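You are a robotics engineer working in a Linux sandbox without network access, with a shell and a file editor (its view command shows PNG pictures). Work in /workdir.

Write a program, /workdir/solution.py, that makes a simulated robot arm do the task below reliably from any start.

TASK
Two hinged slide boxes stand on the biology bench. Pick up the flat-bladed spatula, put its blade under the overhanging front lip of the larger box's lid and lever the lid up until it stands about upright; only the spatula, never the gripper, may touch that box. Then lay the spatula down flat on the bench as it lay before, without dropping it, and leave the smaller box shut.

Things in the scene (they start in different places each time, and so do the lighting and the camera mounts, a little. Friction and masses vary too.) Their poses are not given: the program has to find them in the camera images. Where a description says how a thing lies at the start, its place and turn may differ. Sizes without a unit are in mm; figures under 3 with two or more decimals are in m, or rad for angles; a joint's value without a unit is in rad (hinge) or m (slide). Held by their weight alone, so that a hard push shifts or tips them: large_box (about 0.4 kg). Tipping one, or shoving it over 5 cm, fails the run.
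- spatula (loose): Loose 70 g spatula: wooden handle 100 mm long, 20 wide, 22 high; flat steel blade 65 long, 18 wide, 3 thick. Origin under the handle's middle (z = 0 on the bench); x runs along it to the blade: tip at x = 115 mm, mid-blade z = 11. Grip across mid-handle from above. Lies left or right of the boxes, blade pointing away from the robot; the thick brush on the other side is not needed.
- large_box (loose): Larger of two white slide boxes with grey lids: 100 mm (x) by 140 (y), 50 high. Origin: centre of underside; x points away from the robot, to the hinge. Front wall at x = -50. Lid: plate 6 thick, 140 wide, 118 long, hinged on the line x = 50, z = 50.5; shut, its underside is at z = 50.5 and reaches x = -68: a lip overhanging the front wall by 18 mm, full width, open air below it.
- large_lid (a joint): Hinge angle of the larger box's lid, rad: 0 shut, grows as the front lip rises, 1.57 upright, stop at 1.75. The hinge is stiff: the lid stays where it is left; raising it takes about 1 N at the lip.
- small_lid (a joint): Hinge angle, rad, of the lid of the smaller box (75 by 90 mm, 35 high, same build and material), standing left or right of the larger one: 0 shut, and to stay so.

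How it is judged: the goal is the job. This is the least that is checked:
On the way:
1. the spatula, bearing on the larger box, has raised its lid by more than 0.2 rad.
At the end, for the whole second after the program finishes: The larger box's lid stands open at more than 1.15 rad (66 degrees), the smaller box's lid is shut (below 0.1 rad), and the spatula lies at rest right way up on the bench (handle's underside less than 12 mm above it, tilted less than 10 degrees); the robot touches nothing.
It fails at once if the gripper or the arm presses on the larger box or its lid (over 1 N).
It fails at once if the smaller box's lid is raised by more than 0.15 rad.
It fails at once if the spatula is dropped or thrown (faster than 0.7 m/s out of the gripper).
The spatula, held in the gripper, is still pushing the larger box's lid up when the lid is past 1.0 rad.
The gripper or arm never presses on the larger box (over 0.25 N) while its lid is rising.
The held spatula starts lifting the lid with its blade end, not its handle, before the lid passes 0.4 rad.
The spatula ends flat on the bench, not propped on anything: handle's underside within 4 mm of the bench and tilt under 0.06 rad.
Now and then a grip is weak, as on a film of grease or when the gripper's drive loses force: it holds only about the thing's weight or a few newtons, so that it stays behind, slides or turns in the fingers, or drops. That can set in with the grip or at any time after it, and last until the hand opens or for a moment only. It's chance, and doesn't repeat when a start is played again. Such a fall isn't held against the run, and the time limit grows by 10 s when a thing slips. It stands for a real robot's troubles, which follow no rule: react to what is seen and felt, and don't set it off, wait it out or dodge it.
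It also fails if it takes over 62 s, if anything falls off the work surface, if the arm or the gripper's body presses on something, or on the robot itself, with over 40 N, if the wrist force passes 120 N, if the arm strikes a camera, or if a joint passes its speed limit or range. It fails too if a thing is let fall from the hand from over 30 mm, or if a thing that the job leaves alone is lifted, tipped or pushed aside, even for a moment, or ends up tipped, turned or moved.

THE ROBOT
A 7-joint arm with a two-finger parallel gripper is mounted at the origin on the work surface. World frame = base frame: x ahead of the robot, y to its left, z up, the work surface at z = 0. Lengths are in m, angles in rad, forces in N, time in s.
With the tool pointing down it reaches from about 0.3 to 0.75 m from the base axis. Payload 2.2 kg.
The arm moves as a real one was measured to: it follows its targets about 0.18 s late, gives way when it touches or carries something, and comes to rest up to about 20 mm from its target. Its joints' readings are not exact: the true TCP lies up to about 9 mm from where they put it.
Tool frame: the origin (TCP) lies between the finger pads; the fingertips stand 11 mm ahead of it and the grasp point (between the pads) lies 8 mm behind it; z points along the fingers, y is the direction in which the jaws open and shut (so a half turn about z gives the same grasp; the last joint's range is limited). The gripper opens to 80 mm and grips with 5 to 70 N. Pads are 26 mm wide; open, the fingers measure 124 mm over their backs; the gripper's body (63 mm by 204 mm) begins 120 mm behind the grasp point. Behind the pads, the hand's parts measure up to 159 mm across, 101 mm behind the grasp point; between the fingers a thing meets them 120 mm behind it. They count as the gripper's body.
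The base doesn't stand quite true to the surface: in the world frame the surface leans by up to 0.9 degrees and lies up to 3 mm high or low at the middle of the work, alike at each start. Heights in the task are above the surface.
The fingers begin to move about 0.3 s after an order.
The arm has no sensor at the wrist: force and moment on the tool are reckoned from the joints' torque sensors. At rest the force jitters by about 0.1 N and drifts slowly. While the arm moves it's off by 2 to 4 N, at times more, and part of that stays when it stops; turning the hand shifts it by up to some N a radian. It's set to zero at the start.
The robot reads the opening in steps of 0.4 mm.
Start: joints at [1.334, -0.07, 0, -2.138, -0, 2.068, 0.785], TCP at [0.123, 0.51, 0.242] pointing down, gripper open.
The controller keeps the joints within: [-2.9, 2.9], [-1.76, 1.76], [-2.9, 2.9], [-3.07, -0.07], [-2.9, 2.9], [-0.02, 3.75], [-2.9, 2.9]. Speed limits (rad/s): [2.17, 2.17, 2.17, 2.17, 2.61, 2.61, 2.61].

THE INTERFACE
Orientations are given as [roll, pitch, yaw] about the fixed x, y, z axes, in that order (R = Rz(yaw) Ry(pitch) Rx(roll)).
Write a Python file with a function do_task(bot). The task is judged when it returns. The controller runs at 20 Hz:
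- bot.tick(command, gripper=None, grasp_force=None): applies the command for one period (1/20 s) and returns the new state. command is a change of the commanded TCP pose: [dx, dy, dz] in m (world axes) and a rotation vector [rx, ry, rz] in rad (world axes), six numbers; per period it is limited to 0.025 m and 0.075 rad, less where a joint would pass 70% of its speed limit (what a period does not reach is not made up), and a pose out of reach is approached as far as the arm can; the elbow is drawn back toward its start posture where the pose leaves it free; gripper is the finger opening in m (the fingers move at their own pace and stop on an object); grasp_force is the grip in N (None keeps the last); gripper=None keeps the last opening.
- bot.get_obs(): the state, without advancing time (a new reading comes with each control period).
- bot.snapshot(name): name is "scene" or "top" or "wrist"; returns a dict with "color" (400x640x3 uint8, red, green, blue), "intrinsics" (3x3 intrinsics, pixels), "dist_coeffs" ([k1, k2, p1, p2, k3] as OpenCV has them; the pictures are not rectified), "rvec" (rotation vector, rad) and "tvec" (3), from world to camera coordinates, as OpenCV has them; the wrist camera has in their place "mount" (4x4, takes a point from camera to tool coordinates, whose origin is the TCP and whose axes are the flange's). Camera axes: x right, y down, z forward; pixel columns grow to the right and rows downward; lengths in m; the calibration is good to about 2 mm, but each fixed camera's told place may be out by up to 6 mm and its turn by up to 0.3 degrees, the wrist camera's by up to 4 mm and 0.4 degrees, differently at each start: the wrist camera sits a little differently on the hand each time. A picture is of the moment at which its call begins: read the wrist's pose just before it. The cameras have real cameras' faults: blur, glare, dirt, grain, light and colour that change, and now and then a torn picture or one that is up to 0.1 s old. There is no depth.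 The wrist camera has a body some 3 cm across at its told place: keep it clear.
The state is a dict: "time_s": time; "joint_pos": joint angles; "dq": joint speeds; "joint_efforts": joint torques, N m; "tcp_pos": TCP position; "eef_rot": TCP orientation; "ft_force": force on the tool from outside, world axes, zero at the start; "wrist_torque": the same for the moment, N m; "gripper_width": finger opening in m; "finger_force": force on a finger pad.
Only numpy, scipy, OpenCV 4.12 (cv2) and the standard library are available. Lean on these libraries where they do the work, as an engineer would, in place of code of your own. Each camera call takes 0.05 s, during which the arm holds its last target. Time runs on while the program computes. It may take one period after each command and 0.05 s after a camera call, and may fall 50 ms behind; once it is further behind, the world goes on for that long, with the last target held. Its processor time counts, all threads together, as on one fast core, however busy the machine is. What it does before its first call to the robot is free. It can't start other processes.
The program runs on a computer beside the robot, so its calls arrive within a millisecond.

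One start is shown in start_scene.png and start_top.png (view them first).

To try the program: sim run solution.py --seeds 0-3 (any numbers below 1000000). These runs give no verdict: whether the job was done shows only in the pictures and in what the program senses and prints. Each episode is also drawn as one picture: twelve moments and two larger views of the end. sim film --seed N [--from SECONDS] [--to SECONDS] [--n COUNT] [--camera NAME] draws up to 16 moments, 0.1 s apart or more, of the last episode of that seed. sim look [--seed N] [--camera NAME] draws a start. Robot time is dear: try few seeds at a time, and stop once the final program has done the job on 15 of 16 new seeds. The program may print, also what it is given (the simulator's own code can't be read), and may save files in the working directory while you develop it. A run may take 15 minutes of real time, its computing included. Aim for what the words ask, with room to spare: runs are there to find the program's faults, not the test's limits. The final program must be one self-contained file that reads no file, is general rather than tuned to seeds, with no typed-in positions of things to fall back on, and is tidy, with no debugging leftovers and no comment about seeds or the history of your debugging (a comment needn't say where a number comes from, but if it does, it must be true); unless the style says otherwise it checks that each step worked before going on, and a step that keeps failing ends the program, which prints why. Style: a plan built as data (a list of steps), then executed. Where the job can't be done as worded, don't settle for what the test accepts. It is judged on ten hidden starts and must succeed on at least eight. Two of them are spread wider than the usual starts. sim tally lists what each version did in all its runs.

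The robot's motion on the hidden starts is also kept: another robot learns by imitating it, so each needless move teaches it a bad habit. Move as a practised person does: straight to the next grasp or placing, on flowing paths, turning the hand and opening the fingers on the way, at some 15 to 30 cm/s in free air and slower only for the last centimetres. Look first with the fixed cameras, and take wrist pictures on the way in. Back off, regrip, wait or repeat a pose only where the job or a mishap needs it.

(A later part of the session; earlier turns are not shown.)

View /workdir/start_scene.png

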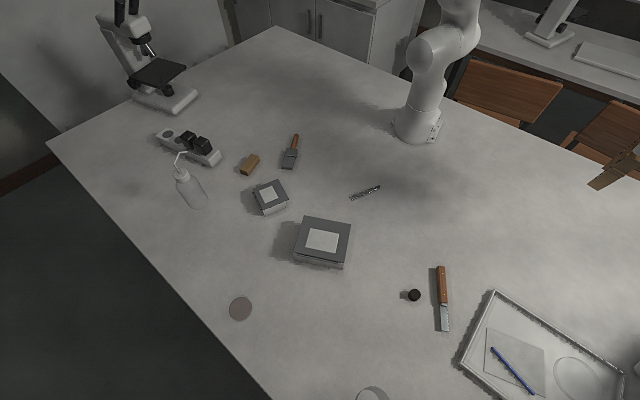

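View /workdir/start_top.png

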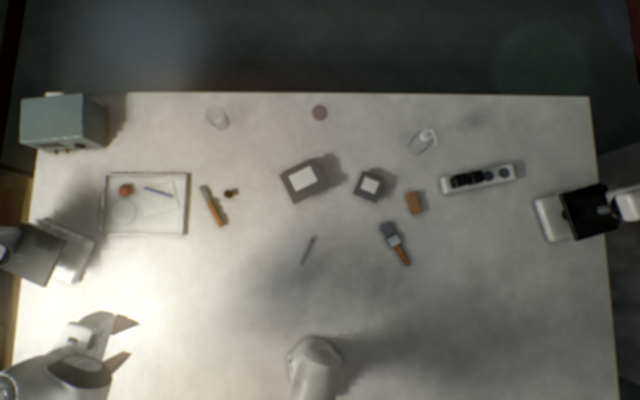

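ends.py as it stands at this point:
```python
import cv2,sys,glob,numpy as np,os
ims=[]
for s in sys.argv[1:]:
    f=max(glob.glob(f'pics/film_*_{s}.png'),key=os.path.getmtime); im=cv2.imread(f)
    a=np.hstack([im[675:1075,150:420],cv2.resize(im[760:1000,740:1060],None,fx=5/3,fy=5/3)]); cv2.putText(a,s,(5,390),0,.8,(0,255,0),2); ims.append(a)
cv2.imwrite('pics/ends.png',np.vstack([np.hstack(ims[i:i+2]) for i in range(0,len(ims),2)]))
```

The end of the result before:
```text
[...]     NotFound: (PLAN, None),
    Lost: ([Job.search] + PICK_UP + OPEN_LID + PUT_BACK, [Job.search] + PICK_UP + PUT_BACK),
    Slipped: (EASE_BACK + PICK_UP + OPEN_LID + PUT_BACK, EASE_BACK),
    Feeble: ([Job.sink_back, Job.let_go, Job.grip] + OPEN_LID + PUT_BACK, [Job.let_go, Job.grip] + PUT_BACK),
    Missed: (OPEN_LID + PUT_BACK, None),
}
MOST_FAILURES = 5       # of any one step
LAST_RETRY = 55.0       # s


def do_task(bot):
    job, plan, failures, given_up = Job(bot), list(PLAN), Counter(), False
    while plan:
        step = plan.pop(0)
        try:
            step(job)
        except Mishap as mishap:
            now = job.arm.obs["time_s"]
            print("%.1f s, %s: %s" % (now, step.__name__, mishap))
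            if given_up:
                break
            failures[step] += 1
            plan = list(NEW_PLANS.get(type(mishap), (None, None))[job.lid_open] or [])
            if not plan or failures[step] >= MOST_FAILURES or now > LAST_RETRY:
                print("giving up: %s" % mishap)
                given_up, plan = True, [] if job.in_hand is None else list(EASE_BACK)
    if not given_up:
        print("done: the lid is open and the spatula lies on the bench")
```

View /workdir/pics/film_74_202.png

```bash
cd /workdir && python3 ends.py 200 201 202 203 204 205 206 207; cat rec.py; cat replay.py; sim film --seed 202 --from 10.5 --to 14 --n 16 --camera wrist; ls data | head -80
```

View /workdir/pics/ends.png

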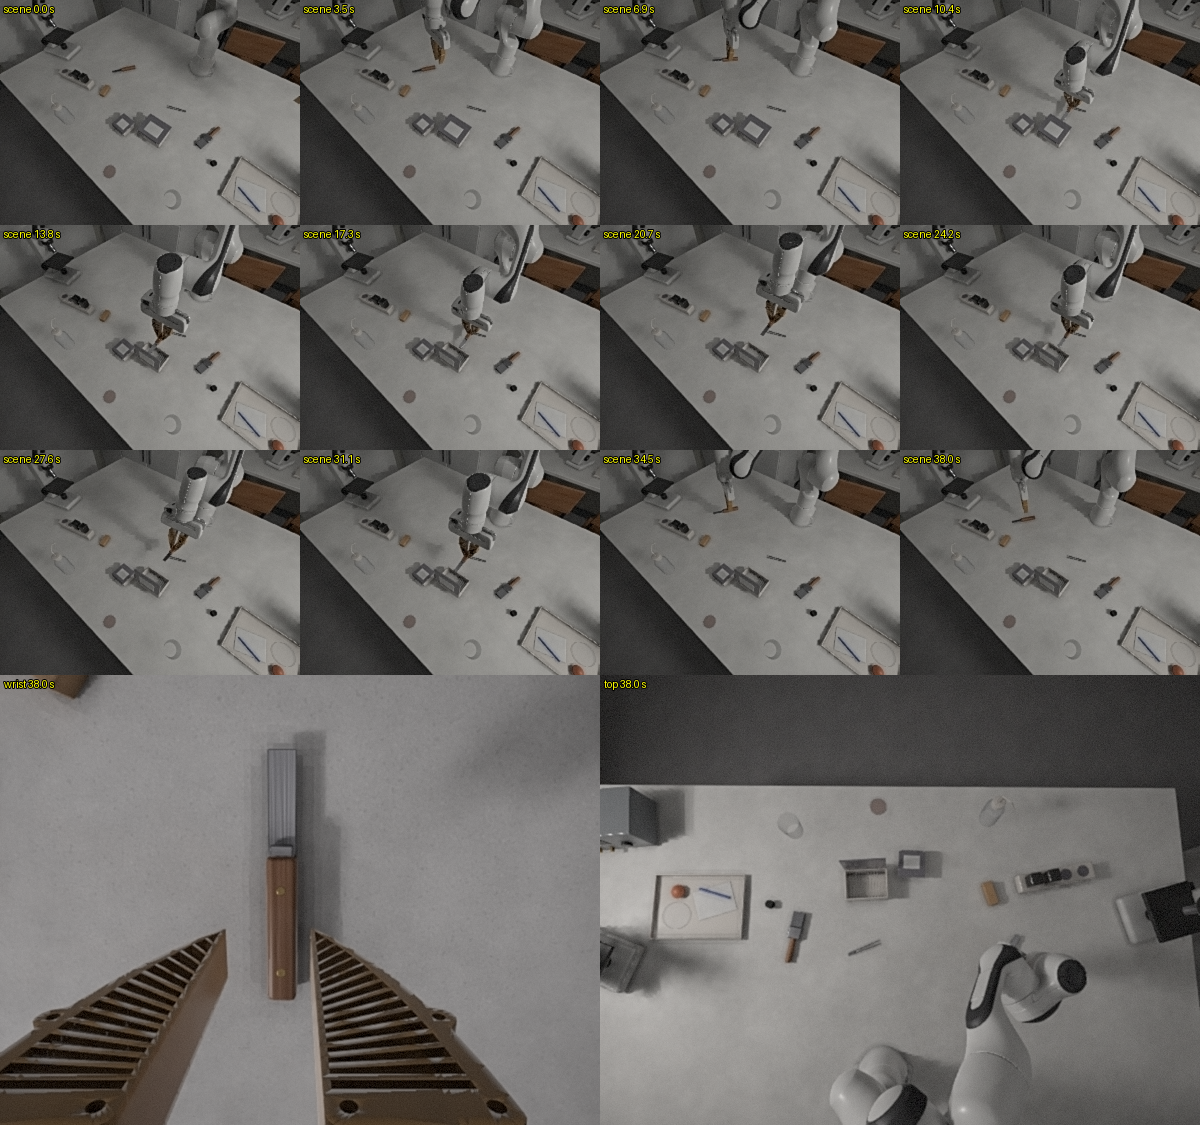

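```text


import pickle as _pk, traceback as _tb
_inner = do_task
_L=[]
def _wrap(obj,name,fmt):
    f=getattr(obj,name) if not isinstance(obj,dict) else obj[name]
    def g(*a,**k):
        r=f(*a,**k); _L.append('%6.2f %s %s'%(_R[0].t,name,fmt(a,r))); return r
    if isinstance(obj,dict): obj[name]=g
    else: setattr(obj,name,g)
_R=[None]
_wrap(Outline,'fit_close_up',lambda a,r:'%s %s hand %s'%((r[0]*1e3).round(1),r[1].round(1),(a[1].hand[:3,3]*1e3).round()))
_wrap(globals(),'held_handle_ends',lambda a,r:'%s'%(r*1e3).round(1))
_wrap(globals(),'held_handle_middle',lambda a,r:'%.1f'%(r*1e3))
_wrap(globals(),'locate_spatula',lambda a,r:r)
_wrap(globals(),'locate_box',lambda a,r:r)
_wrap(Arm,'settle',lambda a,r:'%s'%(a[0].lag_behind(a[1])*1e3).round(1))
_J=[];_ji=Job.__init__
def _init(s,b): _ji(s,b); _J.append(s)
Job.__init__=_init
class _Rec:
    def __init__(s, bot): s.b=bot; s.log=[]; s.pics=[]; s.t=0
    def tick(s, c, gripper=None, grasp_force=None):
        o=s.b.tick(c,gripper=gripper,grasp_force=grasp_force); s.t=o['time_s']; j=_J[0]
        tip=j.tip_in_box(pose_of(hand_frame(o))) if j.in_hand is not None else None
        s.log.append((np.array(c),(gripper,tip,j.arm.target),o)); return o
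    def get_obs(s): return s.b.get_obs()
    def snapshot(s,n):
        o=s.b.get_obs(); p=s.b.snapshot(n); s.pics.append((n,o,p) if len(s.pics)<75 else (n,o,{**p,'color':p['color'][::4,::4].copy()})); return p
def do_task(bot):
    np.set_printoptions(precision=3,suppress=True,linewidth=200)
    r=_R[0]=_Rec(bot)
    try: _inner(r)
    except Exception: print(_tb.format_exc())
    finally:
        r.snapshot('scene'); r.snapshot('top')
        k=int(abs(r.pics[0][2]['tvec'][0])*1e6)
        T=np.array([l[1][1] for l in r.log if l[1][1] is not None and abs(l[1][1][1])<.03 and l[1][1][2]<.052 and l[1][1][0]>-.07] or [[0,0,0]])
        print('rec',k,'q4min %.2f'%min(l[2]['joint_pos'][3] for l in r.log),'box',_J[0].box,'deepest %.1f'%(T[:,0].max()*1e3),'z at lip %.1f'%(T[0,2]*1e3))
        _pk.dump((r.log,r.pics),open('data/r%d.pkl'%k,'wb')); open('data/l%d.txt'%k,'w').write('\n'.join(_L))
_wrap(Sightings,'add',lambda a,r:'      => %s'%(r*1e3).round(1))
_wrap(globals(),'lid_angle',lambda a,r:'%.2f %s'%(r,[(round(float(b),2),round(float(np.interp(b,LID_ANGLES,e)),1),round(float(e[:60].max()),1)) for b,e in a[0]]))
from solution import *
import pickle,glob,time,sys
np.set_printoptions(precision=1,suppress=True,linewidth=250)
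rng=np.random.default_rng(0)
class B:
    def get_obs(s): return s.o
T=[]
for f in sorted(glob.glob('data/r*.pkl')):
    try: log,pics=pickle.load(open(f,'rb'))
    except Exception: continue
    V=[View(pics[0][2]),View(pics[1][2])]; sp0=locate_spatula(V,0); b0=locate_box(V)
    b=B(); b.o=pics[0][1]; arm=Arm(b); job=Job(b); out=[]
    for what,p0 in (('sp',sp0),('box',b0)):
      res=[]
      for trial in range(3):
        est=p0+(trial>0)*rng.uniform(-1,1,4)*[.009,.009,.005,.04]; S=Sightings(5 if what=='sp' else 6); n=0;tc=None;job.surveyed_box=est
        for name,o,p in pics[2:]:
            if name!='wrist' or p['color'].shape[0]<400: continue
            if what=="sp" and (o["gripper_width"]<.03 or o["tcp_pos"][2]<.05): break
            if what=='box' and (o['gripper_width']>.03 or np.linalg.norm(o['tcp_pos'][:2]-apply(frame(b0),[-.186,0,0])[:2])>.12): continue
            if what=='box' and o['tcp_pos'][2]<.06 and n: break
            arm.trail=[l[2] for l in log if o['time_s']-.25<l[2]['time_s']<o['time_s']-.001]+[o]
            t=time.process_time(); v=View(p,hand_frame(o))
            if what=='sp': job.spatula=est; pose=job.sight_spatula(v)
            else:
                pose=job.sight_box(v)
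            if pose is not None: est=S.add(pose,v,arm); n+=1
            if S.confirmed and tc is None: tc=o['tcp_pos'][2]
            T.append((what=='sp',time.process_time()-t))
        res.append((est,n,tc))
      out.append('%s %s n=%s conf@%s spread %s'%(what,(res[0][0]-p0)*1e3,[r[1] for r in res],[r[2] and int(r[2]*1e3) for r in res],np.ptp([r[0] for r in res],axis=0)[:3]*1e3))
    print(f[6:12],*out)
T=np.array(T);print(T[T[:,0]==1,1].mean()*1e3,T[T[:,0]==0,1].mean()*1e3,T[:,1].max()*1e3)
picture: /workdir/pics/part_9_202.png
l325303.txt
l328509.txt
l330907.txt
l337331.txt
l347645.txt
l349008.txt
l349164.txt
l356413.txt
l357672.txt
l360466.txt
l361851.txt
l362545.txt
l363701.txt
l370352.txt
l374091.txt
l374932.txt
l374995.txt
l375361.txt
l377242.txt
l382235.txt
l382786.txt
l387274.txt
l395984.txt
l401113.txt
r325303.pkl
r328509.pkl
r330907.pkl
r337331.pkl
r347645.pkl
r349008.pkl
r349164.pkl
r356413.pkl
r357672.pkl
r360466.pkl
r361851.pkl
r362545.pkl
r363701.pkl
r370352.pkl
r374091.pkl
r374932.pkl
r374995.pkl
r375361.pkl
r377242.pkl
r382235.pkl
r382786.pkl
r387274.pkl
r395984.pkl
r401113.pkl
start0.pkl
start1.pkl
start10.pkl
start11.pkl
start12.pkl
start13.pkl
start14.pkl
start15.pkl
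start2.pkl
start3.pkl
start4.pkl
start5.pkl
start6.pkl
start7.pkl
start8.pkl
start9.pkl
x337331.pkl
x363701.pkl
x382235.pkl
```

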